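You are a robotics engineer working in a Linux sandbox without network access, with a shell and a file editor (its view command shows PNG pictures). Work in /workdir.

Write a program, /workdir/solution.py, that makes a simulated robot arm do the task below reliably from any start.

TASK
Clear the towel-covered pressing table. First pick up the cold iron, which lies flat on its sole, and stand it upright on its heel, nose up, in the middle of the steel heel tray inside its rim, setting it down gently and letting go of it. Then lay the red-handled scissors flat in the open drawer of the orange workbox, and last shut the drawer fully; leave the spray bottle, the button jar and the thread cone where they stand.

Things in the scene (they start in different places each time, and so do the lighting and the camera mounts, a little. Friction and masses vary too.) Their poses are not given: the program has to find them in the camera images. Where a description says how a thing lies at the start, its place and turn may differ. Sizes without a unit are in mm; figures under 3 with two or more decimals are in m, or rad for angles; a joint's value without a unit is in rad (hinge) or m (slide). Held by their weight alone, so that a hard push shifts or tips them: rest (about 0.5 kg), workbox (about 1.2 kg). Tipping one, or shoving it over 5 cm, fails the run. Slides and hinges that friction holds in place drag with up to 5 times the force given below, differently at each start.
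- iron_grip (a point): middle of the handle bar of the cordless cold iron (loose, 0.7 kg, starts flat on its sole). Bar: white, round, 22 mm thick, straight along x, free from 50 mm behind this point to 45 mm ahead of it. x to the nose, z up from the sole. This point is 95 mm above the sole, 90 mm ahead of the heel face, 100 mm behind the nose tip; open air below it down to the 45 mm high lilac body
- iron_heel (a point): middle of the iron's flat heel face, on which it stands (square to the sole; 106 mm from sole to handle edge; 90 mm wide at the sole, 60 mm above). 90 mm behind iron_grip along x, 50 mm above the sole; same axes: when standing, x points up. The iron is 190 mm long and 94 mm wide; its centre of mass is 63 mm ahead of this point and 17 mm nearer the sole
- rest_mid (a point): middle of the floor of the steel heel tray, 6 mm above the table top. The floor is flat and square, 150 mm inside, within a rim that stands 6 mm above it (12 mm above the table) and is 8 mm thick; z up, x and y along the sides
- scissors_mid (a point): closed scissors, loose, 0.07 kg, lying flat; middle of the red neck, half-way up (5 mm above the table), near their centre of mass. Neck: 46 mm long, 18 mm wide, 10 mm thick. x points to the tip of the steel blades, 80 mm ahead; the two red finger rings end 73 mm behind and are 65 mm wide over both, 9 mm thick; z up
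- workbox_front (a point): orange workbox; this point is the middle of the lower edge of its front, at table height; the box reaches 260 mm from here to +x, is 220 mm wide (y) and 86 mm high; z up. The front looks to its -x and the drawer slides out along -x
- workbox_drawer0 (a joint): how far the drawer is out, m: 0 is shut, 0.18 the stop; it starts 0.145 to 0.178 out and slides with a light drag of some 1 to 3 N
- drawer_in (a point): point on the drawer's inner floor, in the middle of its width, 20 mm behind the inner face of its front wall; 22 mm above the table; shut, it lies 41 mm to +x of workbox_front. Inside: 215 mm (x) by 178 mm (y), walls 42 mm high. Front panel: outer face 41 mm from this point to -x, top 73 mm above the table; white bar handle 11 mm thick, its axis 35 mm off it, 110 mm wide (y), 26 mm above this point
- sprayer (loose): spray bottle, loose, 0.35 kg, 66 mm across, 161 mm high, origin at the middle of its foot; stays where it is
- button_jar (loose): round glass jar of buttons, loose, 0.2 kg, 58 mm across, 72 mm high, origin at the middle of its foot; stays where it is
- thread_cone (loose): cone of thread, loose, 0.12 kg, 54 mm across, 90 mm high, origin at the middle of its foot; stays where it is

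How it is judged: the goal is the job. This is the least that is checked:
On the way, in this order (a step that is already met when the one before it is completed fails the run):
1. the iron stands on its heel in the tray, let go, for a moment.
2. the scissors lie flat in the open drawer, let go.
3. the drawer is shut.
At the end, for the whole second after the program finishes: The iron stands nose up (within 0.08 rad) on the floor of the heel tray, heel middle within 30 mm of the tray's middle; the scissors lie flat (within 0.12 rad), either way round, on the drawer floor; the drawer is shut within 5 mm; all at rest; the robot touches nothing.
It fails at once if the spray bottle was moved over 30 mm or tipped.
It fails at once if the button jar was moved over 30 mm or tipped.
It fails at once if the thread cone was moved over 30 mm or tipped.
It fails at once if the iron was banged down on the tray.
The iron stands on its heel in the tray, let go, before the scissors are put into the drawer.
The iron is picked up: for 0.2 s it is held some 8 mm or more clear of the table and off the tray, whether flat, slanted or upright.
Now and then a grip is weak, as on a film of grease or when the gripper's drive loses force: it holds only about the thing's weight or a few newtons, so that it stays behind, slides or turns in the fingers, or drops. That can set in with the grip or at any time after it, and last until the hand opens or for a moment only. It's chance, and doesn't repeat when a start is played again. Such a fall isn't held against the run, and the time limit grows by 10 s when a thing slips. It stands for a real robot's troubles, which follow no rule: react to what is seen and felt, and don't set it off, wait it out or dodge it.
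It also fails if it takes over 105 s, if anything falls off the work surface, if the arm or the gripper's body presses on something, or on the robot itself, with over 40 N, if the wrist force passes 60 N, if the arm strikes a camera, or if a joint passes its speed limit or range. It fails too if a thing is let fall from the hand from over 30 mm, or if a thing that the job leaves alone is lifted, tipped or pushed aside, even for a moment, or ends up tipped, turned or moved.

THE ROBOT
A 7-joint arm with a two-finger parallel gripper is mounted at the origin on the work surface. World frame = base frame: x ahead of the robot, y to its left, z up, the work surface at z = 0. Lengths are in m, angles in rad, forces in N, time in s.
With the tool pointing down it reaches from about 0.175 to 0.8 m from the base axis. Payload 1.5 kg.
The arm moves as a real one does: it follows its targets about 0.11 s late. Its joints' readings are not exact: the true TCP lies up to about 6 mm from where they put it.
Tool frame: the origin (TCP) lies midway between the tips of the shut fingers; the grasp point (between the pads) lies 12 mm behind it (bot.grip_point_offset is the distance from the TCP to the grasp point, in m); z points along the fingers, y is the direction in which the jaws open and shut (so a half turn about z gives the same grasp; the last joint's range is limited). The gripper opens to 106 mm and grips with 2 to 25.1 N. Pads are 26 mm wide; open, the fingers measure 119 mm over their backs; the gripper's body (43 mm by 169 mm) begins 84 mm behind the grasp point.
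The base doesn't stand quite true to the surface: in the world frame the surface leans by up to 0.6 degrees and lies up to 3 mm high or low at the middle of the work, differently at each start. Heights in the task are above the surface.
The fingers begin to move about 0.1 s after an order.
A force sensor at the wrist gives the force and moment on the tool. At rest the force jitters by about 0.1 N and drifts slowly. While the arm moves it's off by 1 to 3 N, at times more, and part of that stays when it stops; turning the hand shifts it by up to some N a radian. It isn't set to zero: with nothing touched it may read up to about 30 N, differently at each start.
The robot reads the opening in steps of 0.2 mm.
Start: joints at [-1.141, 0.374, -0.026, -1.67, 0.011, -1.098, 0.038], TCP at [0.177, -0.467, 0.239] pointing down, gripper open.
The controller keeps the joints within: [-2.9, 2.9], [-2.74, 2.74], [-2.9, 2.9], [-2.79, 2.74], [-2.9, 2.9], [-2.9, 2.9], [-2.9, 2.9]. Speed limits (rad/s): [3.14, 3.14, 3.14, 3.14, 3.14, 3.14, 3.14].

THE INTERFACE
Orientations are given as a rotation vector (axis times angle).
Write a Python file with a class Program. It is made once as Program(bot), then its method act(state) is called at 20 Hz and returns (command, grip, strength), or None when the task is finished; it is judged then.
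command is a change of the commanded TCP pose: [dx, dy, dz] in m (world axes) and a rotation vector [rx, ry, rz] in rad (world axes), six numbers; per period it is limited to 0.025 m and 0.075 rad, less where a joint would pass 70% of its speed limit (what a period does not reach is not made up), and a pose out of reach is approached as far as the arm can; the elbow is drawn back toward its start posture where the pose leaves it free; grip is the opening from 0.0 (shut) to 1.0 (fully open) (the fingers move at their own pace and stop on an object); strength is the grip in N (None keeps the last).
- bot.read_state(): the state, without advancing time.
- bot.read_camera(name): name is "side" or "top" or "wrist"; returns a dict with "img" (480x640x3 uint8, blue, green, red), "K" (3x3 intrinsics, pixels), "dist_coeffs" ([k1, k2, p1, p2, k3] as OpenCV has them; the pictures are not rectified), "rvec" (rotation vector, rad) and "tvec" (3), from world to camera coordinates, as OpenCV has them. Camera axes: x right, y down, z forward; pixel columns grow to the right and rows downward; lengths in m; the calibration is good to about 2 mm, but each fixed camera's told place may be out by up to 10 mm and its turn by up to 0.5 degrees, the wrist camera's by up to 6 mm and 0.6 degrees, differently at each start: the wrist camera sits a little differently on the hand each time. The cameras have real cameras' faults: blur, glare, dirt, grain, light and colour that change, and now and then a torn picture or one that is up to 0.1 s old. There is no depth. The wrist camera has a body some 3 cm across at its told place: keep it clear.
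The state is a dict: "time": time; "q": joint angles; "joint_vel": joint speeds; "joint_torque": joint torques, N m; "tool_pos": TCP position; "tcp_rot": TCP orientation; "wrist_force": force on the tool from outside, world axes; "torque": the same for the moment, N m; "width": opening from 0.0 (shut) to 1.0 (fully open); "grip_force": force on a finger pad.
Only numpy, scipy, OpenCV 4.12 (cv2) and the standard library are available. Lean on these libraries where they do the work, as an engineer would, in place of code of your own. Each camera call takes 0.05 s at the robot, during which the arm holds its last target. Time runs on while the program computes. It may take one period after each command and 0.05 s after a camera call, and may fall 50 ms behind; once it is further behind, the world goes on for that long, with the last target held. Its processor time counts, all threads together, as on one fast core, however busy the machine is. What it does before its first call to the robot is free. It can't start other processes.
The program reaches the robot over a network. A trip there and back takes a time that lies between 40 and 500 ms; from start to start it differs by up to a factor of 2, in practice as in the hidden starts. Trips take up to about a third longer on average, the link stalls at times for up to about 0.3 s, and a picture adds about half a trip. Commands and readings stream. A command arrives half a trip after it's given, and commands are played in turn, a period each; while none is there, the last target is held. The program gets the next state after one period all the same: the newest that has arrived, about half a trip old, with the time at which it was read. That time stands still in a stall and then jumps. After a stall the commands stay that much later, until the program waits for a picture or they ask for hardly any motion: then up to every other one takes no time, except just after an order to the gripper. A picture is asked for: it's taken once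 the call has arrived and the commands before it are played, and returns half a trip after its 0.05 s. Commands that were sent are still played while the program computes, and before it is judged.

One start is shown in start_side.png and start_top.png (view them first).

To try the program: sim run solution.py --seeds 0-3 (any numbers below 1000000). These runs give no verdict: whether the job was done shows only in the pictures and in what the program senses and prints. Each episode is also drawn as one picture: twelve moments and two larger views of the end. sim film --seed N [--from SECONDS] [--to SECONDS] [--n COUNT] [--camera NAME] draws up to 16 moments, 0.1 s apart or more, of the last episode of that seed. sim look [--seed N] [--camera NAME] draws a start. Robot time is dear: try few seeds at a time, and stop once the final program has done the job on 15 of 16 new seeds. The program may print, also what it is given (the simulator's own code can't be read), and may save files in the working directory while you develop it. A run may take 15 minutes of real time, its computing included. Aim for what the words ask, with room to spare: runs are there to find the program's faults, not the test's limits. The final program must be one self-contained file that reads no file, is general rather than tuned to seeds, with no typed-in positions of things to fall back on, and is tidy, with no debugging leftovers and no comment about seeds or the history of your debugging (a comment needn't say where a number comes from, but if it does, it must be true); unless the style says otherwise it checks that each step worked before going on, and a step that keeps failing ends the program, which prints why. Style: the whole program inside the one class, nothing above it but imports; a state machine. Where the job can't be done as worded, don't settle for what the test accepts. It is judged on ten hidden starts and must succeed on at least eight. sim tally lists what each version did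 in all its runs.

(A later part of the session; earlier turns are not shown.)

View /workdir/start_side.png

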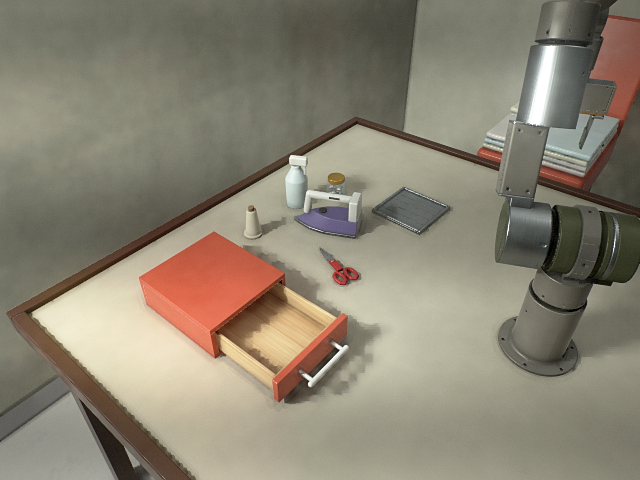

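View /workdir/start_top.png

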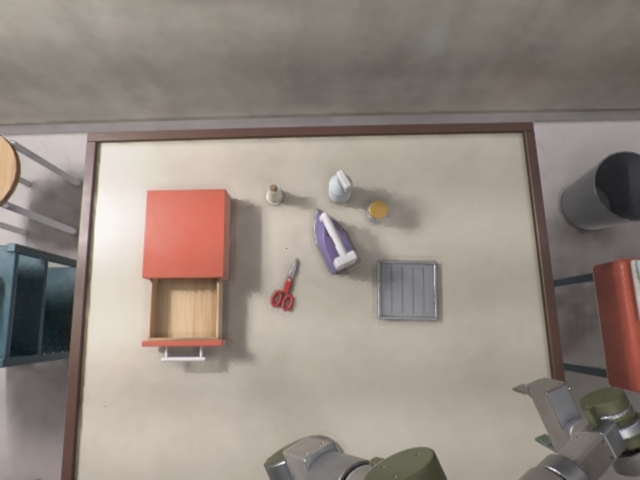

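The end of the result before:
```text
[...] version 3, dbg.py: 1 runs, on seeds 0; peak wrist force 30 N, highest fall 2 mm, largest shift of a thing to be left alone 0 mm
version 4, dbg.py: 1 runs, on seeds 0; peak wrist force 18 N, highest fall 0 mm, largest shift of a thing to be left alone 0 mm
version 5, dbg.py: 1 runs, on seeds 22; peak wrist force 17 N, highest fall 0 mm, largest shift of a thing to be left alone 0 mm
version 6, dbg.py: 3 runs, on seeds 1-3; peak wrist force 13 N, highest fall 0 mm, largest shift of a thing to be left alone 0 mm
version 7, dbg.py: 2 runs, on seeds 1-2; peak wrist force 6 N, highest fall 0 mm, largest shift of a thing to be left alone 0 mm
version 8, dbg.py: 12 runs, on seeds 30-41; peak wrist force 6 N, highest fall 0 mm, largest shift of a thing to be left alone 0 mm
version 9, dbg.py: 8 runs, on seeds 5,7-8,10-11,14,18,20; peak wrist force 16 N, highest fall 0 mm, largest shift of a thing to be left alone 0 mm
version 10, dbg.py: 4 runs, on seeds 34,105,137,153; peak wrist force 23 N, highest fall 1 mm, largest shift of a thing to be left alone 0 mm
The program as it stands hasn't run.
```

```bash
cd /workdir && cat -n solution.py | sed -n '716,893p'
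```

```bash
cd /workdir && cat runs/s153.txt; cat last.txt | head -30; du -sh runs; nproc
```

```text
   716	    def move(self, T, speed=0.35, turn_rate=1.1, limit=BUMP_FORCE, settle=True):
   717	        """Go straight to a pose, making up what the controller's speed limits cut off."""
   718	        reached = yield from self.follow([T], speed, turn_rate, limit, settle)
   719	        if reached and settle and np.linalg.norm((self.tool() - T)[:3, 3]) > 0.004:
   720	            self.target = self.tool()
   721	            reached = yield from self.follow([T], speed / 2, turn_rate / 2, limit)
   722	        return reached
   723	
   724	    def carry(self, poses, speed, turn_rate, limit=BUMP_FORCE):
   725	        """Run the held thing through poses."""
   726	        tools = [T @ np.linalg.inv(self.held) for T in poses]
   727	        return (yield from self.follow(tools, speed, turn_rate, limit, holding=True))
   728	
   729	    def touch(self, direction, reach, speed, force):
   730	        """Creep in a direction until something pushes back, and stop there."""
   731	        direction = np.asarray(direction, float)
   732	        yield from self.wait(0.15)
   733	        rest = np.median(self.forces, axis=0)
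   734	        offset = self.target[:3, 3] - self.state["tool_pos"]
   735	        travelled, waited = 0.0, 0.0
   736	        while waited < 0.5:
   737	            if (rest - self.forces[-1]) @ direction > force and (rest - self.forces[-2]) @ direction > force / 2:
   738	                stop = self.target.copy()
   739	                stop[:3, 3] -= direction * ((stop[:3, 3] - offset - self.state["tool_pos"]) @ direction)
   740	                yield from self.back_off(stop)
   741	                return True
   742	            lead = (self.target[:3, 3] - offset - self.state["tool_pos"]) @ direction
   743	            step = speed * self.PERIOD * (travelled < reach and lead < 0.002 + 0.35 * speed)
   744	            travelled, waited = travelled + step, 0 if step else waited + self.PERIOD
   745	            yield self.step_to(self.pose(step * direction) @ self.target)
   746	        return False
   747	
   748	    def set_iron_down(self, pitch, swivel):
   749	        """Roll the iron from its heel edge onto a face, ease it down with a light grip, let go."""
   750	        start = self.target @ self.held
   751	        yield from self.follow(self.rolling(start, pitch, swivel), 0.06, 0.35, holding=True)
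   752	        self.iron = self.iron_at(self.apply(start, self.HEEL_EDGE), self.iron_angles(start)[0], pitch)
   753	        self.strength = 4.0
   754	        yield from self.follow([self.lifted(self.target, -0.003)], 0.008, 0.1)
   755	        yield from self.let_go(0.062)
   756	
   757	    def close(self, width):
   758	        """Shut the fingers, lightly until they meet the thing, then with full force."""
   759	        self.opening, self.strength = 0.0, 10.0
   760	        yield from self.wait_for(lambda: self.gap() < width + 0.004, 1.5)
   761	        self.strength = self.FULL_GRIP
   762	        yield from self.wait_for(lambda: self.state["grip_force"] > 0.8 * self.FULL_GRIP, 0.7)
   763	
   764	    def let_go(self, gap):
   765	        """Open and draw the fingers back along their length."""
   766	        self.set_gap(gap)
   767	        yield from self.wait_for(lambda: self.gap() > gap - 0.008, 1.5)
   768	        yield from self.move(self.target @ self.pose((0, 0, -0.07)), 0.15)
   769	
   770	    def travel(self, T):
   771	        """Rise to travel height, then go to a pose that lies at least as high."""
   772	        if self.target[2, 3] < self.TRAVEL_HEIGHT - 0.02:
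   773	            yield from self.move(self.lifted(self.target, self.TRAVEL_HEIGHT - self.target[2, 3]), settle=False)
   774	        yield from self.move(T)
   775	
   776	    def look_at(self, T, yaw, height=TRAVEL_HEIGHT):
   777	        """Bring the wrist camera over a thing."""
   778	        yield from self.travel(self.pose((T[0, 3], T[1, 3], height), yaw)
   779	                               @ self.pose((-0.06, -0.02, 0)) @ self.FINGERS_DOWN)
   780	
   781	    def clear_view(self):
   782	        """Take the arm out of the fixed cameras' way."""
   783	        yield from self.travel(self.pose((0.25, -0.1, 0.3), -0.4) @ self.FINGERS_DOWN)
   784	
   785	    # ------------------------------------------------------------------ geometry
   786	
   787	    @staticmethod
   788	    def pose(xyz=(0, 0, 0), yaw=0.0, pitch=0.0, roll=0.0):
   789	        """4x4 transform; a positive pitch lowers the x axis."""
   790	        T = np.eye(4)
   791	        T[:3, :3] = Rotation.from_euler("ZYX", (yaw, pitch, roll)).as_matrix()
   792	        T[:3, 3] = xyz
   793	        return T
   794	
   795	    @staticmethod
   796	    def nudge(shift, turn):
   797	        T = np.eye(4)
   798	        T[:3, :3] = cv2.Rodrigues(np.asarray(turn, float))[0]
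   799	        T[:3, 3] = shift
   800	        return T
   801	
   802	    @staticmethod
   803	    def apply(T, points):
   804	        return points @ T[:3, :3].T + T[:3, 3]
   805	
   806	    @staticmethod
   807	    def yaw_of(T):
   808	        return np.arctan2(T[1, 0], T[0, 0])
   809	
   810	    @staticmethod
   811	    def wrap(angle, period=2 * np.pi):
   812	        return (angle + period / 2) % period - period / 2
   813	
   814	    @staticmethod
   815	    def angle_between(A, B):
   816	        return np.arccos(np.clip((np.sum(A[:3, :3] * B[:3, :3]) - 1) / 2, -1, 1))
   817	
   818	    def lifted(self, T, height):
   819	        return self.nudge((0, 0, height), (0, 0, 0)) @ T
   820	
   821	    def moved(self, poses, shift, turn):
   822	        """Poses shifted and turned as one, about the first one's origin."""
   823	        origin = poses[0][:3, 3]
   824	        move = self.nudge(origin + shift, turn) @ self.nudge(-origin, (0, 0, 0))
   825	        return [move @ T for T in poses]
   826	
   827	    def between(self, A, B, share):
   828	        turn = Rotation.from_matrix(B[:3, :3] @ A[:3, :3].T).as_rotvec()
   829	        T = self.nudge((0, 0, 0), share * turn) @ A
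   830	        T[:3, 3] = A[:3, 3] + share * (B - A)[:3, 3]
   831	        return T
   832	
   833	    # -------------------------------------------------------------------- shapes
   834	
   835	    @staticmethod
   836	    def solid(points_mm, paint):
   837	        """Convex part. Paint: 1 has the thing's colour, 0 has not, nan is unknown."""
   838	        corners = np.asarray(points_mm, float) / 1000
   839	        planes = np.unique(ConvexHull(corners).equations.round(8), axis=0)
   840	        return SimpleNamespace(corners=corners, planes=planes, paint=paint)
   841	
   842	    def block(self, xs, ys, zs, paint):
   843	        return self.solid(list(product(xs, ys, zs)), paint)
   844	
   845	    def disc(self, x, y, rx, ry, zs, paint):
   846	        return self.solid([(x + rx * np.cos(a), y + ry * np.sin(a), z)
   847	                           for a in np.arange(8) * np.pi / 4 for z in zs], paint)
   848	
   849	    def make_shapes(self):
   850	        """Each shape is a colour and groups of convex parts; every group has its own pose."""
   851	        def mirrored(points):
   852	            return [(x, side * y, z) for x, y, z in points for side in (1, -1)]
   853	
   854	        ring = [(11.3 * np.cos(a), 11.3 * np.sin(a)) for a in np.arange(12) * np.pi / 6]
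   855	        iron = [  # origin at iron_grip
   856	            self.solid(mirrored([(-90, 41.3, -89), (0, 43.3, -89), (44.6, 32.6, -89), (94.4, 3.2, -89),
   857	                                 (-90, 30, -50), (-20, 32, -50), (15, 23, -50), (53, 1, -50)]), 1),
   858	            self.block((-90, -63.4), (-29.2, 29.2), (-50, 11), 0),
   859	            self.solid([(x, y, z) for x in (-64, 63) for y, z in ring], 0),
   860	            self.solid([(x0 + x, y, z) for x0, z in ((54.4, 0), (62, -58)) for x, y in ring], 0),
   861	            self.disc(16.7, 0, 12, 12, (-50, -46), 0)]
   862	        scissors = [self.block((-23, 23), (-8.7, 8.7), (-5, 5), 1)]  # origin at scissors_mid
   863	        for y in (-17, 17):
   864	            scissors += [self.disc(-46.8, y, 26, 16.6, (-1.5, 1.5), 1),
   865	                         self.disc(-46.8, y, 15.7, 6.9, (1.5, 1.7), 0)]
   866	        tray = [self.block((-82, 82), (-82, 82), (-6, 6), 1)]  # origin at rest_mid
   867	        case = [self.block((13, 260), (-110, 110), (78, 86), 1),  # origin at workbox_front
   868	                self.block((13, 260), (-110, -102), (0, 78), 1),
   869	                self.block((13, 260), (102, 110), (0, 78), 1),
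   870	                self.block((250, 260), (-102, 102), (0, 78), 1),
   871	                self.block((13, 250), (-102, 102), (0, 10), np.nan)]
   872	        drawer = [self.block((0, 13), (-106, 106), (8, 73), 1),  # origin below the panel's face
   873	                  self.block((13, 240), (-96, 96), (14, 64), 0),
   874	                  self.block((-40, 0), (-55, 55), (42, 54), np.nan)]
   875	        self.shapes = {
   876	            "iron": SimpleNamespace(colour="lilac", groups=[iron]),
   877	            "scissors": SimpleNamespace(colour="red", groups=[scissors]),
   878	            "tray": SimpleNamespace(colour="blue", groups=[tray]),
   879	            "box": SimpleNamespace(colour="red", groups=[case, drawer])}
   880	
   881	    def hand_parts(self):
   882	        """Pads, fingers and the gripper's body as the wrist camera sees them, in the tool frame."""
   883	        half_gap = 500 * self.gap()
   884	        parts = [self.block((-22, 22), (-90, 90), (-120, -92), np.nan)]
   885	        for side in (1, -1):
   886	            def slab(*sections):
   887	                return [(x * w, side * (half_gap + y), z)
   888	                        for x in (1, -1) for w, z, ys in sections for y in ys]
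   889	            parts += [self.solid(slab((11.7, -3.3, (0, 3)), (11.6, -48, (0, 3))), 1),
   890	                      self.solid(slab((12.4, -1, (3, 6.5)), (12.8, -100, (3, 10.8))), 1),
   891	                      self.solid(slab((18, -76, (0, 36)), (18, -100, (0, 36))), np.nan)]
   892	        return parts
   893
```

```text
0.0 calibrate
0.3 measure_tray
4.3  measure tray [0.98, 0.98] (array([ 608.3, -379.5,   -1.2]), array([1.308, 0.   ]), np.float64(0.0))
4.3 grip_iron
7.3  measure iron [0.9, 0.9] (array([ 639.7, -117.6,   94.1]), array([ 0.308, -0.006]), np.float64(0.0))
7.3  plan heading -1.85 trayyaw 1.31 leans 0.30 0.65 z 0.027 clear [63, 92, 136, 246, 284, 336, 262] [array([ 0.76, -0.16]), array([0.73, 0.03]), array([ 0.83, -0.02])]
11.1 lift_iron
13.5  held iron [0.9] (array([-23.4,  -0.5,  -4.1]), array([-0.001,  0.63 ,  0.005])) gap 21.3
13.5 carry_iron
18.4  held iron [0.91] (array([-23.8,  -0.4,  -4. ]), array([-0.001,  0.62 ,  0.005])) gap 21.3
18.4 land_iron
21.5  touch True [ 590.  -440.8  135.5] dF [-1.5  1.1  8.6]
21.5  held iron [0.9] (array([-23.9,  -0.3,  -4.2]), array([-0.003,  0.618,  0.004])) gap 21.3
21.5 stand_iron
27.6  measure iron [0.93, 0.91] (array([ 618.7, -340.2,   90.3]), array([-1.849, -1.559]), np.float64(0.0))
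27.6  heel in tray [-3.2  1.4  1. ] tilt 0.013
27.6 measure_box
32.5  measure box [0.96, 0.97] (array([599.8, 273.3,   1.8]), array([-0.005,  0.   ]), np.float64(149.9))
32.5 grip_scissors
34.6  measure scissors [0.99, 0.99] (array([6.017e+02, 1.240e+02, 6.000e-01]), array([-0.156, -0.   ]), np.float64(0.0))
34.6  sciplan [-0.  -0.3 -0. ] (0.018, False) [-0.    -0.036 -0.   ]
37.0  measure scissors [0.92, 0.91] (array([601. , 122.7,  -1.1]), array([-0.16,  0.  ]), np.float64(0.0))
39.7  touch True [600.4 122.1   2.3] dF [-2.2 -0.   5.8]
41.0 carry_scissors
41.9  held scissors [0.77] (array([0.5, 0.4, 1.3]), array([-0.013, -0.25 , -0.009])) gap 17.7
45.5  held scissors [0.69] (array([ 0.4, -0.1,  0.2]), array([-0.012, -0.203, -0.014])) gap 17.7
45.5 lay_scissors
49.0  touch True [549.  271.4  28.2] dF [-1.5  0.3  4.6]
50.8 check_scissors
53.6  measure box [0.96, 0.96] (array([599.9, 273.5,   1.4]), array([-0.004,  0.   ]), np.float64(150.1))
53.6  measure scissors [0.98, 0.99] (array([549.5, 270.3,  25.6]), array([-1.011, -0.037]), np.float64(0.0))
53.6  scissors in drawer [ 41. -71.  21.] [142.  67.  27.] tilt 0.053
53.6 shut_drawer
61.5  touch True [544.7 273.2  20.3] dF [-4.3 -1.   2.5]
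62.2 check_drawer
64.1  slit 0.0
64.1  slit 0.0
64.1  slit 0.0
64.1  measure box [0.97, 0.96] (array([599.9, 273. ,   1. ]), array([-0.005,  0.   ]), np.float64(2.6))
64.1  box moved [ 0.  -0.6 -0.4]
64.1 done
seed 34: ran (81.08 s, 2.1 s of it while the program computed)
  peaks (forces smoothed over 0.04 s; joint_speed as a share of its limit): {'wrist_N': 19.65, 'joint_speed': 0.49}
  printed:
    tag 1799224359919220479
    Done after 78.1 s.
seed 105: ran (73.81 s, 2.25 s of it while the program computed)
  peaks (forces smoothed over 0.04 s; joint_speed as a share of its limit): {'wrist_N': 14.43, 'joint_speed': 0.35}
  printed:
    tag 1799224359874032191
    Done after 71.0 s.
seed 137: ran (78.64 s, 1.95 s of it while the program computed)
  peaks (forces smoothed over 0.04 s; joint_speed as a share of its limit): {'wrist_N': 22.63, 'joint_speed': 0.41}
  printed:
    tag 1799224359628813738
    Done after 75.3 s.
seed 153: ran (67.15 s, 2.12 s of it while the program computed)
  peaks (forces smoothed over 0.04 s; joint_speed as a share of its limit): {'wrist_N': 13.67, 'joint_speed': 0.45}
  printed:
    tag 1799224359601385481
    Done after 64.1 s.
seed 34 drawn, picture: /workdir/pics/film_58_34.png
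seed 105 drawn, picture: /workdir/pics/film_58_105.png
seed 137 drawn, picture: /workdir/pics/film_58_137.png
seed 153 drawn, picture: /workdir/pics/film_58_153.png
4 run
559M	runs
4
```

```bash
cd /workdir && rm -f runs/*.npy && cat > fault_tail.py <<'E'

Base2=Program
class Program(Base2):
    f0=None; fdone=False
    def act(s,st):
        r=super().act(st)
        if r is None or s.fdone: return r
        phase,delay,dur,mode=FAULT
        if s.f0 is None and s.phase==phase: s.f0=st['time']+delay
        if s.f0 is not None and st['time']>=s.f0:
            if r[1]>0.05 or st['time']>s.f0+dur: s.fdone=True; s.note('FAULT ends'); return r
            if not getattr(s,'fn',0): s.fn=1; s.note('FAULT starts')
            return (r[0],r[1],mode) if mode>0 else (r[0],0.024/0.106,r[2])
        return r
E
cat > fault.sh <<'E'
#!/bin/bash
# usage: fault.sh seed "('phase',delay,dur,mode)"
cd /workdir; f=dbgf_$1.py; cat solution.py dbg_tail.py fault_tail.py > $f; echo "FAULT=$2" >> $f
sim run $f --seeds $1 > last_$1.txt 2>&1
t=$(grep -o 'tag [0-9]*' last_$1.txt | cut -d' ' -f2); mv runs/$t.pkl runs/s$1.pkl; mv runs/$t.txt runs/s$1.txt; rm $f
( echo "=== $1 $2"; grep -v -e tag -e printed: last_$1.txt; sed 's/array//g;s/np.float64//g' runs/s$1.txt ) > f_$1.txt
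E
chmod +x fault.sh
./fault.sh 101 "('lift_iron',0.0,99,2.0)" & ./fault.sh 110 "('carry_iron',1.8,99,2.0)" & ./fault.sh 129 "('land_iron',0.0,99,2.0)" & ./fault.sh 132 "('carry_scissors',2.6,0.5,-1)" & wait; cat f_101.txt f_110.txt f_129.txt f_132.txt | cut -c1-220
```

```text
=== 101 ('lift_iron',0.0,99,2.0)
seed 101: ran (79.32 s, 2.2 s of it while the program computed)
  peaks (forces smoothed over 0.04 s; joint_speed as a share of its limit): {'wrist_N': 12.43, 'joint_speed': 0.43}
    14.5 s, lift_iron: the iron slipped out of the fingers
    Done after 76.6 s.
seed 101 drawn, picture: /workdir/pics/film_61_101.png
1 run
0.0 calibrate
0.3 measure_tray
3.6  measure tray [0.98, 1.0] (([ 522.4, -386.1,    0. ]), ([-0.207,  0.   ]), (0.0))
3.6 grip_iron
7.8  measure iron [0.96, 0.98] (([490.1, 178.6,  94.6]), ([ 0.354, -0.008]), (0.0))
7.8  plan heading -1.80 trayyaw -0.21 leans 0.45 0.65 z 0.027 clear [133, 95, 117, 54, 95, 145, 66] [([ 0.73, -0.21]), ([0.71, 0.  ]), ([0.69, 0.14])]
11.9 lift_iron
11.9 FAULT starts
14.5 SETBACK the iron slipped out of the fingers -> find_iron
14.5 find_iron
14.5 FAULT ends
18.1 grip_iron
20.9  measure iron [0.95, 0.97] (([491. , 179.5,  94.3]), ([ 0.361, -0.009]), (0.0))
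20.9  plan heading -1.80 trayyaw -0.21 leans 0.45 0.65 z 0.026 clear [133, 93, 116, 52, 95, 145, 66] [([ 0.73, -0.21]), ([0.71, 0.  ]), ([0.69, 0.14])]
24.3 lift_iron
26.7  held iron [0.91] (([-22.2,  -0.3,  -2.6]), ([-0.013,  0.642,  0.005])) gap 21.5
26.7 carry_iron
32.2  held iron [0.87] (([-22.4,  -0.2,  -2.1]), ([-0.016,  0.631,  0.005])) gap 21.5
32.2 land_iron
35.0  touch True [ 507.3 -446.6  138.4] dF [-1.5  1.1  6.5]
35.0  held iron [0.88] (([-22.7,  -0.2,  -2.4]), ([-0.016,  0.632,  0.004])) gap 21.5
35.0 stand_iron
40.8  measure iron [0.91, 0.9] (([ 530.9, -344.7,   91.1]), ([-1.78 , -1.557]), (0.0))
40.8  heel in tray [-0.  -1.5  0.4] tilt 0.014
40.8 measure_box
45.5  measure box [0.98, 0.97] (([480. , 382.4,  -2.5]), ([0., 0.]), (158.7))
45.5 grip_scissors
48.3  measure scissors [0.99, 0.99] (([ 5.286e+02, -1.050e+02, -2.000e-01]), ([-0.388, -0.   ]), (0.0))
48.3  sciplan [ 0.  0. -0.] (0.018, False) [0. 0. 0.]
50.7  measure scissors [0.95, 0.94] (([ 524.5, -105. ,   -3.9]), ([-0.387, -0.   ]), (0.0))
52.9  touch True [ 523.4 -105.5   -1. ] dF [-1.9  1.2  6.6]
54.7 carry_scissors
55.5  held scissors [0.78] (([ 2.9, -0.1, -0.9]), ([-0.021, -0.047, -0.01 ])) gap 17.7
59.0  held scissors [0.79] (([ 3.5, -0.1, -2.2]), ([-0.025, -0.041, -0.018])) gap 17.7
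59.0 lay_scissors
61.5  touch True [423.8 379.8  25.5] dF [-1.3 -0.3  3.2]
63.0 check_scissors
66.0  measure box [0.98, 0.98] (([480. , 382.4,  -2.6]), ([-0.001, -0.   ]), (158.6))
66.0  measure scissors [0.99, 0.99] (([426.1, 375.6,  21.1]), ([-0.939, -0.037]), (0.0))
66.0  scissors in drawer [ 43. -71.  20.] [152.  63.  27.] tilt 0.048
66.0 shut_drawer
74.0  touch True [425.5 381.7  16.3] dF [-3.4 -1.9  2.3]
74.7 check_drawer
76.6  slit 0.0
76.6  slit 0.0
76.6  slit 0.0
76.6  measure box [0.73, 0.73] (([479.3, 381.5,  -1.7]), ([ 0.001, -0.   ]), (1.5))
76.6  box moved [-0.6 -0.8  1. ]
76.6 done
=== 110 ('carry_iron',1.8,99,2.0)
seed 110: ran (82.73 s, 2.42 s of it while the program computed)
  peaks (forces smoothed over 0.04 s; joint_speed as a share of its limit): {'wrist_N': 15.08, 'joint_speed': 0.42}
    17.1 s, carry_iron: the iron slipped out of the fingers
    Done after 79.8 s.
seed 110 drawn, picture: /workdir/pics/film_59_110.png
1 run
0.0 calibrate
0.3 measure_tray
4.0  measure tray [0.99, 0.99] (([ 4.455e+02, -4.234e+02,  3.000e-01]), ([ 1.184, -0.   ]), (0.0))
4.0 grip_iron
8.2  measure iron [0.91, 0.91] (([494.1, 171.6,  97.5]), ([ 0.116, -0.023]), (0.0))
8.2  plan heading -1.90 trayyaw 1.18 leans 0.45 0.65 z 0.028 clear [185, 105, 227, 73, 58, 111, 58] [([ 0.74, -0.15]), ([0.7 , 0.01]), ([ 0.79, -0.18])]
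12.1 lift_iron
14.5  held iron [0.93] (([-21.2,  -0.5,  -1.5]), ([-0.001,  0.627,  0.006])) gap 21.5
14.5 carry_iron
16.4 FAULT starts
17.1 SETBACK the iron slipped out of the fingers -> find_iron
17.1 find_iron
17.1 FAULT ends
19.2 grip_iron
21.6  measure iron [0.96, 0.96] (([495.2, -87.9,  97.4]), ([-0.592, -0.017]), (0.0))
21.6  plan heading -1.90 trayyaw 1.18 leans 0.45 0.65 z 0.029 clear [182, 140, 223, 274, 235, 289, 247] [([ 0.74, -0.15]), ([0.7 , 0.01]), ([ 0.79, -0.18])]
25.3 lift_iron
27.9  held iron [0.93] (([-22.2,  -0.3,  -1.4]), ([0.011, 0.651, 0.001])) gap 21.5
27.9 carry_iron
32.6  held iron [0.9] (([-22.4,  -0.3,  -1.3]), ([0.009, 0.642, 0.002])) gap 21.5
32.6 land_iron
36.3  touch True [ 424.  -482.2  137.9] dF [-1.4 -0.6  7.8]
36.3  held iron [0.89] (([-22.4,  -0.4,  -1.6]), ([0.01 , 0.64 , 0.003])) gap 21.5
36.3 stand_iron
42.4  measure iron [0.93, 0.94] (([ 458.1, -385.5,   91.4]), ([-1.901, -1.555]), (0.0))
42.4  heel in tray [-3.5 -0.4  0.3] tilt 0.017
42.4 measure_box
47.3  measure box [0.97, 0.95] (([552.4, 375. ,   2.4]), ([0.005, 0.   ]), (171.0))
47.3 grip_scissors
50.4  measure scissors [1.0, 1.0] (([ 4.872e+02, -1.603e+02,  2.000e-01]), ([ 0.093, -0.   ]), (0.0))
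50.4  sciplan [ 0.  0. -0.] (0.018, False) [0. 0. 0.]
52.9  measure scissors [0.93, 0.92] (([ 481.2, -162.8,   -3.7]), ([ 0.093, -0.   ]), (0.0))
55.2  touch True [ 480.  -163.3   -0. ] dF [-1.1  0.8  7.7]
56.5 carry_scissors
57.4  held scissors [0.81] (([ 1.7,  0.1, -2.9]), ([-0.03 ,  0.074, -0.004])) gap 17.9
61.2  held scissors [0.79] (([ 2.3,  0.3, -2.9]), ([-0.027,  0.068, -0.004])) gap 17.9
61.2 lay_scissors
65.2  touch True [489.2 377.4  23.6] dF [-2.4 -1.5  5.1]
66.8 check_scissors
69.3  measure box [0.99, 0.99] (([552.1, 374.7,   2.8]), ([ 0.005, -0.   ]), (170.7))
69.3  measure scissors [1.0, 0.99] (([493.3, 383.6,  25.9]), ([ 0.892, -0.042]), (0.0))
69.3  scissors in drawer [ 49. -60.  20.] [162.  71.  26.] tilt 0.045
69.3 shut_drawer
77.2  touch True [496.3 373.7  21.8] dF [-4.1 -2.1  1.3]
77.9 check_drawer
79.8  slit 0.0
79.8  slit 0.0
79.8  slit 0.0
79.8  measure box [0.73, 0.73] (([553.6, 375. ,   4.5]), ([-0., -0.]), (1.6))
79.8  box moved [1.4 0.2 1.6]
79.8 done
=== 129 ('land_iron',0.0,99,2.0)
seed 129: ran (92.58 s, 2.52 s of it while the program computed)
  peaks (forces smoothed over 0.04 s; joint_speed as a share of its limit): {'wrist_N': 12.1, 'joint_speed': 0.41}
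    26.2 s, land_iron: the iron is not seen in the hand
    28.1 s, put_iron_back: the iron slipped out of the fingers
    Done after 89.9 s.
seed 129 drawn, picture: /workdir/pics/film_62_129.png
1 run
0.0 calibrate
0.3 measure_tray
4.5  measure tray [0.99, 0.99] (([ 451.4, -388. ,    1.2]), ([ 1.079, -0.   ]), (0.0))
4.5 grip_iron
8.5  measure iron [0.82, 0.84] (([612.4, 193.7,  97.3]), ([ 0.696, -0.007]), (0.0))
8.5  plan heading -1.90 trayyaw 1.08 leans 0.30 0.65 z 0.030 clear [131, 19, 27, 80, 178, 225, 101] [([ 0.75, -0.18]), ([ 0.68, -0.03]), ([0.67, 0.1 ])]
12.0 lift_iron
14.4  held iron [0.9] (([-26.2,  -0.3,  -4.7]), ([-0.013,  0.642,  0.012])) gap 21.2
14.4 carry_iron
20.5  held iron [0.85] (([-27.5,   0.1,  -5.5]), ([-0.015,  0.588,  0.007])) gap 21.2
20.5 land_iron
20.5 FAULT starts
26.2  touch False [ 428.5 -456.6  109.6] dF [-0.7 -0.8 -0.1]
26.2  held iron [0.41, 0.42, 0.44] None gap 22.5
26.2 SETBACK the iron is not seen in the hand -> put_iron_back
26.2 put_iron_back
28.1 SETBACK the iron slipped out of the fingers -> find_iron
28.1 find_iron
28.1 FAULT ends
33.8  measure tray [0.98, 0.98] (([ 451.4, -387.6,    0.5]), ([ 1.077, -0.   ]), (0.0))
33.8 grip_iron
37.4  measure iron [0.97, 0.98] (([ 411.2, -509.6,  102.7]), ([-1.845,  0.079]), (0.0))
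37.4  plan heading -1.90 trayyaw 1.08 leans 0.30 0.65 z 0.043 clear [274, 333, 447, 649, 637, 690, 648] [([ 0.75, -0.18]), ([ 0.68, -0.03]), ([0.67, 0.1 ])]
40.8 lift_iron
43.3  held iron [0.82] (([-22.1,  -0.2,  -3.1]), ([0.009, 0.71 , 0.005])) gap 21.3
43.3 carry_iron
45.0  held iron [0.87] (([-26.1,  -0.3,  -8.4]), ([ 0.039,  0.502, -0.005])) gap 21.3
45.0 land_iron
48.0  touch True [ 420.2 -476.   132.3] dF [-1.1 -0.1  4.4]
48.0  held iron [0.87] (([-26.4,  -0.2,  -9.1]), ([ 0.04 ,  0.485, -0.008])) gap 21.3
48.0 stand_iron
54.4  measure iron [0.84, 0.83] (([ 467. , -342.3,   91.9]), ([-1.887, -1.551]), (0.0))
54.4  heel in tray [4.8 0.  0.4] tilt 0.020
54.4 measure_box
59.5  measure box [0.96, 0.96] (([530.9, 409.6,   4.5]), ([ 0.06, -0.  ]), (159.1))
59.5 grip_scissors
62.4  measure scissors [0.98, 0.97] (([ 524.9, -154.9,    1. ]), ([ 0.037, -0.   ]), (0.0))
62.4  sciplan [ 0.  0. -0.] (0.018, False) [0. 0. 0.]
64.6  measure scissors [0.96, 0.95] (([ 520.7, -156.8,   -2.1]), ([ 0.041, -0.   ]), (0.0))
66.7  touch True [ 520.8 -156.8    1.7] dF [-1.4  1.3  7.2]
67.8 carry_scissors
68.6  held scissors [0.86] (([ 0.7,  0. , -2.6]), ([-0.019,  0.081, -0.005])) gap 17.9
72.5  held scissors [0.8] (([ 0.9,  0.5, -2.7]), ([-0.015,  0.078, -0.008])) gap 17.9
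72.5 lay_scissors
75.9  touch True [476.1 403.9  25.5] dF [-2.  -0.5  5.1]
77.5 check_scissors
80.0  measure box [0.97, 0.96] (([531. , 409.5,   4.9]), ([ 0.059, -0.   ]), (154.8))
80.0  measure scissors [1.0, 1.0] (([481.6, 402. ,  28.3]), ([-0.845, -0.029]), (0.0))
80.0  scissors in drawer [ 42. -67.  21.] [154.  65.  26.] tilt 0.035
80.0 shut_drawer
87.3  touch True [476.4 406.4  23.7] dF [-4.2 -1.6  1.2]
88.0 check_drawer
89.9  slit 0.0
89.9  slit 0.0
89.9  slit 0.0
89.9  measure box [0.73, 0.72] (([530.5, 408.9,   5.5]), ([ 0.059, -0.   ]), (1.8))
89.9  box moved [-0.5 -0.6  0.7]
89.9 done
=== 132 ('carry_scissors',2.6,0.5,-1)
seed 132: ran (100.23 s, 2.48 s of it while the program computed)
  peaks (forces smoothed over 0.04 s; joint_speed as a share of its limit): {'wrist_N': 14.73, 'joint_speed': 0.39}
    53.5 s, carry_scissors: the scissors slipped out of the fingers
    Done after 97.2 s.
seed 132 drawn, picture: /workdir/pics/film_60_132.png
1 run
0.0 calibrate
0.3 measure_tray
4.6  measure tray [0.98, 0.99] (([ 630.3, -293.1,    4.7]), ([1.406, 0.   ]), (0.0))
4.6 grip_iron
8.2  measure iron [0.89, 0.9] (([524.2,  56.7,  99. ]), ([ 0.378, -0.01 ]), (0.0))
8.2  plan heading -1.75 trayyaw 1.41 leans 0.45 0.65 z 0.031 clear [68, 72, 142, 122, 43, 97, 58] [([ 0.72, -0.13]), ([ 0.73, -0.02]), ([0.75, 0.07])]
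12.4 lift_iron
15.3  held iron [0.94] (([-20.7,  -0.6,   0.7]), ([-0.007,  0.632,  0.014])) gap 21.5
15.3 carry_iron
20.2  held iron [0.91] (([-21. ,  -0.4,   0.7]), ([-0.009,  0.627,  0.011])) gap 21.5
20.2 land_iron
24.7  touch True [ 618.8 -351.9  145.9] dF [-1.3 -1.1  8.3]
24.7  held iron [0.94] (([-21.2,  -0.4,   0.7]), ([-0.009,  0.627,  0.011])) gap 21.5
24.7 stand_iron
31.8  measure iron [0.91, 0.91] (([ 637. , -252.3,   96.1]), ([-1.759, -1.567]), (0.0))
31.8  heel in tray [-3.3  0.8  1.2] tilt 0.005
31.8 measure_box
36.9  measure box [0.96, 0.96] (([626.6, 250.2,   4.4]), ([ 0.053, -0.   ]), (154.1))
36.9 grip_scissors
40.2  measure scissors [1.0, 1.0] (([ 515.1, -131.4,    2.4]), ([ 0.619, -0.   ]), (0.0))
40.2  sciplan [ 0.  0. -0.] (0.018, False) [0. 0. 0.]
43.2  measure scissors [0.82, 0.82] (([ 5.132e+02, -1.354e+02,  5.000e-01]), ([0.617, 0.   ]), (0.0))
47.2  touch True [ 512.4 -136.1    3.6] dF [-0.7  0.4  3.4]
49.1 carry_scissors
50.5  held scissors [0.64] (([ 3.1,  0.3, -2.5]), ([-0.02 ,  0.093, -0.015])) gap 17.7
51.7 FAULT starts
52.2 FAULT ends
53.5 SETBACK the scissors slipped out of the fingers -> find_scissors
53.5 find_scissors
57.4 grip_scissors
60.9  measure scissors [1.0, 0.99] (([516.6, -17.5,   2.2]), ([ 0.988, -0.   ]), (0.0))
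60.9  sciplan [-0.  0.  0.] (0.018, False) [0. 0. 0.]
63.8  measure scissors [0.83, 0.82] (([ 5.163e+02, -2.190e+01,  3.000e-01]), ([0.988, 0.   ]), (0.0))
67.8  touch True [515.3 -22.6   3.3] dF [-1.4  0.7  4.4]
69.9 carry_scissors
71.3  held scissors [0.73] (([ 3.1,  0.3, -2.8]), ([-0.015,  0.099, -0.018])) gap 17.7
74.4  held scissors [0.7] (([ 3.2,  0.3, -3.1]), ([-0.02 ,  0.093, -0.015])) gap 17.7
74.4 lay_scissors
79.6  touch True [574.3 248.5  26.4] dF [1.4 0.2 4.1]
81.8 check_scissors
84.7  measure box [0.96, 0.96] (([626.4, 250.5,   4.4]), ([ 0.053, -0.   ]), (153.4))
84.7  measure scissors [0.99, 0.99] (([575.5, 255. ,  27.6]), ([ 1.047, -0.042]), (0.0))
84.7  scissors in drawer [ 43. -63.  20.] [146.  74.  27.] tilt 0.042
84.7 shut_drawer
94.1  touch True [571.5 246.9  26.4] dF [-1.5  0.5 -1.7]
94.8 check_drawer
97.2  slit 0.0
97.2  slit 0.0
97.2  slit 0.0
97.2  measure box [0.66, 0.71] (([627.3, 250.1,   5.2]), ([ 0.047, -0.   ]), (2.8))
97.2  box moved [ 0.9 -0.4  0.9]
97.2 done
```

View /workdir/pics/film_62_129.png

```bash
cd /workdir && ./fault.sh 147 "('carry_iron',1.5,0.12,2.0)" & cd /workdir; ./fault.sh 173 "('carry_iron',0.5,99,4.0)" & ./fault.sh 160 "('stand_iron',0.0,99,2.0)" & ./fault.sh 161 "('carry_scissors',3.9,0.5,-1)" & wait; cat f_147.txt f_173.txt f_160.txt f_161.txt | grep -v -e slit -e "measure box" | cut -c1-200; sim tally | tail -9
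```

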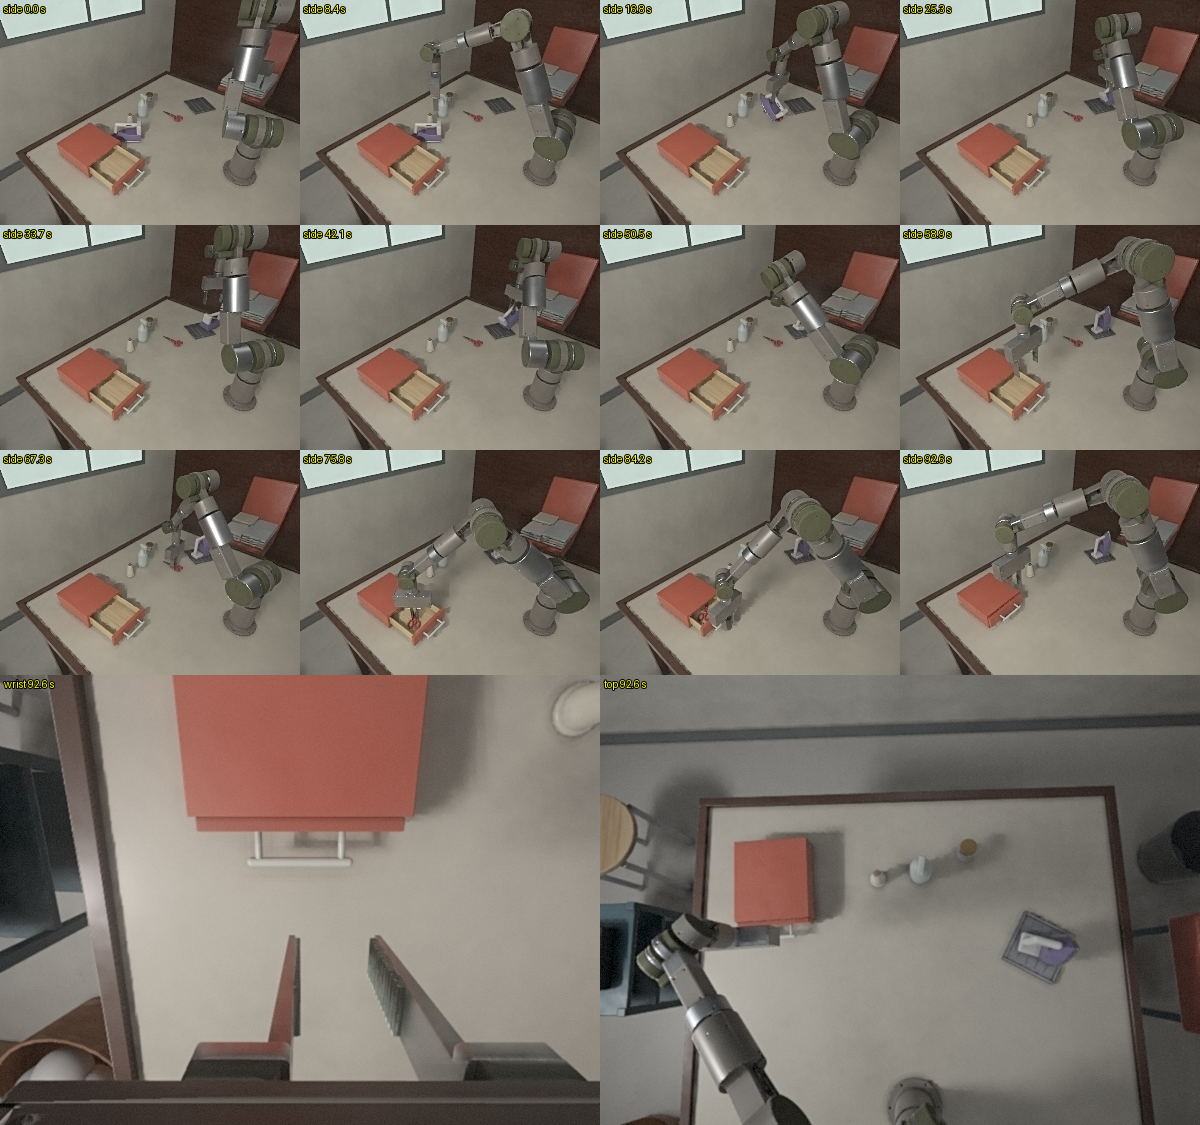

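```text
=== 147 ('carry_iron',1.5,0.12,2.0)
seed 147: stopped at 94.27 s: the force at the wrist passed 60 N (94.27 s, 2.65 s of it while the program computed)
  peaks (forces smoothed over 0.04 s; joint_speed as a share of its limit): {'wrist_N': 60.0, 'joint_speed': 0.35}
    18.6 s, carry_iron: the iron slipped out of the fingers
    71.6 s, grip_scissors: the scissors are not between the fingers
    78.0 s, grip_scissors: the scissors are not between the fingers
    84.2 s, grip_scissors: the scissors are not between the fingers
seed 147 drawn, picture: /workdir/pics/film_64_147.png
1 run
0.0 calibrate
0.3 measure_tray
4.2  measure tray [0.99, 0.99] (([ 511. , -441.8,   -3.3]), ([-0.445,  0.   ]), (0.0))
4.2 grip_iron
8.6  measure iron [0.87, 0.87] (([651.8, 192.1,  95. ]), ([ 0.207, -0.009]), (0.0))
8.6  plan heading -1.90 trayyaw -0.44 leans 0.15 0.65 z 0.027 clear [63, 43, 62, 51, 163, 212, 81] [([ 0.69, -0.14]), ([0.74, 0.03]), ([0.76, 0.13])]
13.1 lift_iron
15.9  held iron [0.93] (([-22.7,  -0.7,   3.1]), ([ 0.009,  0.62 , -0.003])) gap 21.5
15.9 carry_iron
17.4 FAULT starts
17.6 FAULT ends
18.6 SETBACK the iron slipped out of the fingers -> find_iron
18.6 find_iron
21.3 grip_iron
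24.5  measure iron [0.95, 0.96] (([601.8,  45.6,  94.4]), ([-0.466, -0.009]), (0.0))
24.5  plan heading -1.90 trayyaw -0.44 leans 0.15 0.65 z 0.027 clear [59, 47, 105, 162, 195, 247, 168] [([ 0.69, -0.14]), ([0.74, 0.03]), ([0.76, 0.13])]
28.6 lift_iron
31.6  held iron [0.94] (([-22.6,  -0.7,   2. ]), ([ 0.014,  0.625, -0.004])) gap 21.5
31.6 carry_iron
36.4  held iron [0.93] (([-22.7,  -0.7,   2.2]), ([ 0.013,  0.615, -0.004])) gap 21.5
36.4 land_iron
41.2  touch True [ 489.3 -500.4  138.2] dF [-1.3  0.4  8.8]
41.2  held iron [0.94] (([-22.9,  -0.7,   1.8]), ([ 0.011,  0.614, -0.005])) gap 21.5
41.2 stand_iron
49.0  measure iron [0.87, 0.88] (([ 522.3, -405.5,   88.6]), ([-1.888, -1.561]), (0.0))
49.0  heel in tray [-0.1 -6.2  1.4] tilt 0.011
49.0 measure_box
54.8 grip_scissors
58.1  measure scissors [0.99, 0.99] (([530.2, -27.9,  -1.7]), ([ 0.138, -0.   ]), (0.0))
58.1  sciplan [ 0.  0. -0.] (0.018, False) [0. 0. 0.]
60.9  measure scissors [0.9, 0.91] (([526.8, -31.7,  -7.1]), ([ 0.137, -0.   ]), (0.0))
65.9  touch True [526.1 -32.7   0.8] dF [-0.9  0.5  4. ]
71.6 SETBACK the scissors are not between the fingers -> grip_scissors
74.6  measure scissors [0.91, 0.91] (([527.3, -31. ,  -5.8]), ([ 0.144, -0.   ]), (0.0))
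74.6  sciplan [ 0.  0. -0.] (0.018, False) [0. 0. 0.]
78.0 SETBACK the scissors are not between the fingers -> grip_scissors
81.1  measure scissors [0.92, 0.92] (([525.5, -30.9,  -5.5]), ([0.131, 0.   ]), (0.0))
81.1  sciplan [ 0. -0.  0.] (0.018, False) [0. 0. 0.]
84.2 SETBACK the scissors are not between the fingers -> grip_scissors
88.6  measure scissors [1.0, 1.0] (([523.2, -28.1,  -7.2]), ([0.106, 0.   ]), (0.0))
88.6  sciplan [ 0. -0.  0.] (0.018, False) [0. 0. 0.]
91.2  measure scissors [0.93, 0.92] (([519.5, -31.8,  -8.1]), ([0.105, 0.   ]), (0.0))
=== 173 ('carry_iron',0.5,99,4.0)
seed 173: ran (75.48 s, 2.36 s of it while the program computed)
  peaks (forces smoothed over 0.04 s; joint_speed as a share of its limit): {'wrist_N': 14.14, 'joint_speed': 0.44}
    15.6 s, carry_iron: the iron slipped out of the fingers
    Done after 72.9 s.
seed 173 drawn, picture: /workdir/pics/film_65_173.png
1 run
0.0 calibrate
0.3 measure_tray
4.5  measure tray [0.98, 0.98] (([ 624.2, -222.4,    3. ]), ([0.33, 0.  ]), (0.0))
4.5 grip_iron
7.6  measure iron [0.9, 0.88] (([512.3,  13.8,  97.6]), ([-0.07, -0.  ]), (0.0))
7.6  plan heading -1.25 trayyaw 0.33 leans 0.45 0.65 z 0.031 clear [74, 139, 76, 99, 111, 166, 109] [([ 0.76, -0.16]), ([0.76, 0.03]), ([0.64, 0.07])]
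11.3 lift_iron
13.8  held iron [0.89] (([-22.4,  -0.5,  -2.7]), ([-0.002,  0.654,  0.005])) gap 21.3
13.8 carry_iron
14.3 FAULT starts
15.6 SETBACK the iron slipped out of the fingers -> find_iron
15.6 find_iron
15.6 FAULT ends
20.2  measure tray [1.0, 0.99] (([ 624.2, -222.2,    2.8]), ([0.33, 0.  ]), (0.0))
20.2 grip_iron
22.2  measure iron [0.89, 0.89] (([530.3, -18.6,  99.4]), ([-0.636, -0.003]), (0.0))
22.2  plan heading -1.25 trayyaw 0.33 leans 0.45 0.65 z 0.032 clear [71, 144, 65, 92, 95, 147, 85] [([ 0.76, -0.16]), ([0.76, 0.03]), ([0.64, 0.07])]
25.5 lift_iron
27.9  held iron [0.93] (([-21.3,  -0.4,  -1.7]), ([-0.002,  0.66 ,  0.003])) gap 21.5
27.9 carry_iron
30.8  held iron [0.89] (([-21.6,  -0.3,  -1.4]), ([-0.001,  0.654,  0.003])) gap 21.5
30.8 land_iron
33.5  touch True [ 642.5 -280.8  139.7] dF [-0.8  0.2  3.9]
33.5  held iron [0.88] (([-21.8,  -0.2,  -1.7]), ([-0.003,  0.642,  0.001])) gap 21.5
33.5 stand_iron
39.5  measure iron [0.91, 0.92] (([ 608.7, -181.1,   92.4]), ([-1.229, -1.554]), (0.0))
39.5  heel in tray [-1.3  0.4 -1.1] tilt 0.018
39.5 measure_box
43.2 grip_scissors
45.8  measure scissors [1.0, 1.0] (([540.6, -96.6,   1.3]), ([ 0.026, -0.   ]), (0.0))
45.8  sciplan [ 0.  0. -0.] (0.018, False) [0. 0. 0.]
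48.1  measure scissors [0.94, 0.93] (([ 5.363e+02, -9.790e+01, -1.000e-01]), ([0.028, 0.   ]), (0.0))
50.4  touch True [535.7 -98.4   1.7] dF [-1.8  1.1  8.8]
51.5 carry_scissors
52.4  held scissors [0.85] (([ 2.5,  0.3, -2.5]), ([-0.024,  0.067, -0.01 ])) gap 17.7
55.8  held scissors [0.83] (([ 2.9, -0.1, -3.5]), ([-0.021,  0.078, -0.017])) gap 17.7
55.8 lay_scissors
59.2  touch True [440.8 273.   24.9] dF [-1.2  0.   5.6]
60.6 check_scissors
63.2  measure scissors [0.98, 0.98] (([444.5, 267.5,  28.5]), ([-0.966, -0.035]), (0.0))
63.2  scissors in drawer [ 43. -75.  21.] [145.  63.  27.] tilt 0.058
63.2 shut_drawer
70.3  touch True [435.9 274.2  23.2] dF [-3.9 -0.5  2. ]
71.0 check_drawer
72.9  box moved [-0.5 -0.4 -0.6]
72.9 done
=== 160 ('stand_iron',0.0,99,2.0)
seed 160: ran (61.75 s, 1.93 s of it while the program computed)
  peaks (forces smoothed over 0.04 s; joint_speed as a share of its limit): {'wrist_N': 8.65, 'joint_speed': 0.35}
    Done after 59.3 s.
seed 160 drawn, picture: /workdir/pics/film_66_160.png
1 run
0.0 calibrate
0.3 measure_tray
4.1  measure tray [0.99, 0.99] (([ 6.470e+02, -2.642e+02,  1.000e-01]), ([0.186, 0.   ]), (0.0))
4.1 grip_iron
6.7  measure iron [0.81, 0.84] (([559.8, -13.9,  96.9]), ([ 0.11 , -0.017]), (0.0))
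6.7  plan heading -1.20 trayyaw 0.19 leans 0.30 0.65 z 0.028 clear [71, 43, 135, 94, 85, 138, 91] [([ 0.77, -0.15]), ([ 0.73, -0.05]), ([0.76, 0.05])]
10.4 lift_iron
12.9  held iron [0.87] (([-22.3,  -0.6,  -2.2]), ([0.001, 0.631, 0.003])) gap 21.5
12.9 carry_iron
16.7  held iron [0.83] (([-22.4,  -0.4,  -0.9]), ([-0.001,  0.621,  0.002])) gap 21.5
16.7 land_iron
19.5  touch True [ 667.7 -322.   138.8] dF [-1.2  0.4  6.1]
19.5  held iron [0.84] (([-22.4,  -0.4,  -0.9]), ([0.   , 0.618, 0.002])) gap 21.5
19.5 stand_iron
19.5 FAULT starts
24.4 FAULT ends
26.1  measure iron [0.8, 0.83] (([ 631. , -229.2,   89.5]), ([-1.21 , -1.562]), (0.0))
26.1  heel in tray [-1.6 -6.2 -1. ] tilt 0.009
26.1 measure_box
29.8 grip_scissors
32.5  measure scissors [0.94, 0.94] (([ 441.1, -188.1,   -1.8]), ([-0.461, -0.   ]), (0.0))
32.5  sciplan [-0.  0.  0.] (0.018, False) [0. 0. 0.]
34.7  measure scissors [0.94, 0.94] (([ 435.8, -188.2,   -5.4]), ([-0.469, -0.   ]), (0.0))
36.7  touch True [ 434.8 -188.6   -2.2] dF [-0.1  0.5  4.6]
37.8 carry_scissors
38.6  held scissors [0.79] (([ 1.9,  0.1, -1.6]), ([-0.016,  0.07 , -0.014])) gap 17.7
41.9  held scissors [0.75] (([ 2.6,  0.2, -3.5]), ([-0.021,  0.094, -0.023])) gap 17.7
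41.9 lay_scissors
45.4  touch True [524.8 224.6  22.7] dF [-1.7  0.   6.4]
46.8 check_scissors
49.7  measure scissors [0.99, 0.99] (([528.6, 221.1,  25.7]), ([-0.891, -0.031]), (0.0))
49.7  scissors in drawer [ 42. -72.  21.] [146.  65.  26.] tilt 0.031
49.7 shut_drawer
56.8  touch True [521.5 225.5  21.1] dF [-2.9 -1.1  2.7]
57.5 check_drawer
59.3  box moved [-1.8 -0.7  1.1]
59.3 done
=== 161 ('carry_scissors',3.9,0.5,-1)
seed 161: ran (63.57 s, 1.83 s of it while the program computed)
  peaks (forces smoothed over 0.04 s; joint_speed as a share of its limit): {'wrist_N': 9.68, 'joint_speed': 0.48}
    Done after 60.8 s.
seed 161 drawn, picture: /workdir/pics/film_63_161.png
1 run
0.0 calibrate
0.3 measure_tray
5.2  measure tray [1.0, 0.99] (([ 600.6, -255.2,    1. ]), ([0.479, 0.   ]), (0.0))
5.2 grip_iron
8.6  measure iron [0.83, 0.84] (([545.1, 179.8,  98.1]), ([-0.042, -0.006]), (0.0))
8.6  plan heading -1.10 trayyaw 0.48 leans 0.45 0.65 z 0.031 clear [60, 68, 104, 62, 43, 95, 47] [([ 0.75, -0.12]), ([ 0.76, -0.02]), ([0.74, 0.11])]
12.1 lift_iron
14.5  held iron [0.85] (([-24.9,  -0.4,  -3.6]), ([-0.013,  0.642,  0.013])) gap 21.3
14.5 carry_iron
18.6  held iron [0.91] (([-25.2,  -0.2,  -3.8]), ([-0.015,  0.615,  0.013])) gap 21.3
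18.6 land_iron
21.6  touch True [ 631.6 -315.3  137.6] dF [-1.6 -0.7 10.6]
21.6  held iron [0.9] (([-25.3,  -0.2,  -3.8]), ([-0.013,  0.614,  0.014])) gap 21.3
21.6 stand_iron
28.1  measure iron [0.88, 0.89] (([ 580.9, -215.4,   90.6]), ([-1.099, -1.556]), (0.0))
28.1  heel in tray [ 0.7  0.8 -1. ] tilt 0.015
28.1 measure_box
32.2 grip_scissors
35.4  measure scissors [0.99, 0.99] (([567. , -58.1,   1. ]), ([-0.302, -0.   ]), (0.0))
35.4  sciplan [ 0.  0. -0.] (0.018, False) [0. 0. 0.]
37.6  measure scissors [0.94, 0.93] (([561.7, -58.6,  -1.5]), ([-0.299,  0.   ]), (0.0))
39.8  touch True [561.8 -58.6   1.3] dF [-1.   0.1  4.4]
41.0 carry_scissors
41.8  held scissors [0.75] (([ 1.5,  0.1, -2.5]), ([-0.005,  0.106, -0.007])) gap 17.7
44.9 FAULT starts
45.0  held scissors [0.84] (([ 2.1,  0.4, -3. ]), ([-0.013,  0.072, -0.005])) gap 17.7
45.0 lay_scissors
45.4 FAULT ends
48.0 check_scissors
51.1  measure scissors [1.0, 1.0] (([498.8, 368.9,  28.9]), ([-1.097, -0.019]), (0.0))
51.1  scissors in drawer [ 37. -84.  22.] [123.  62.  25.] tilt 0.021
51.1 shut_drawer
58.2  touch True [501.9 380.4  24.3] dF [-3.4 -1.4  1.2]
58.9 check_drawer
60.8  box moved [-0.7 -0.4  0.1]
60.8 done
version 11, dbgf_101.py: 1 runs, on seeds 101; peak wrist force 12 N, highest fall 17 mm, largest shift of a thing to be left alone 0 mm
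version 12, dbgf_110.py: 1 runs, on seeds 110; peak wrist force 15 N, highest fall 22 mm, largest shift of a thing to be left alone 0 mm
version 13, dbgf_132.py: 1 runs, on seeds 132; peak wrist force 15 N, highest fall 79 mm, largest shift of a thing to be left alone 0 mm
version 14, dbgf_129.py: 1 runs, on seeds 129; peak wrist force 12 N, highest fall 0 mm, largest shift of a thing to be left alone 0 mm
version 15, dbgf_160.py: 1 runs, on seeds 160; peak wrist force 9 N, highest fall 0 mm, largest shift of a thing to be left alone 0 mm
version 16, dbgf_161.py: 1 runs, on seeds 161; peak wrist force 10 N, highest fall 48 mm, largest shift of a thing to be left alone 0 mm
version 17, dbgf_173.py: 1 runs, on seeds 173; peak wrist force 14 N, highest fall 18 mm, largest shift of a thing to be left alone 0 mm
version 18, dbgf_147.py: 1 runs, on seeds 147; peak wrist force 60 N, highest fall 22 mm, largest shift of a thing to be left alone 0 mm
The program as it stands hasn't run.
```

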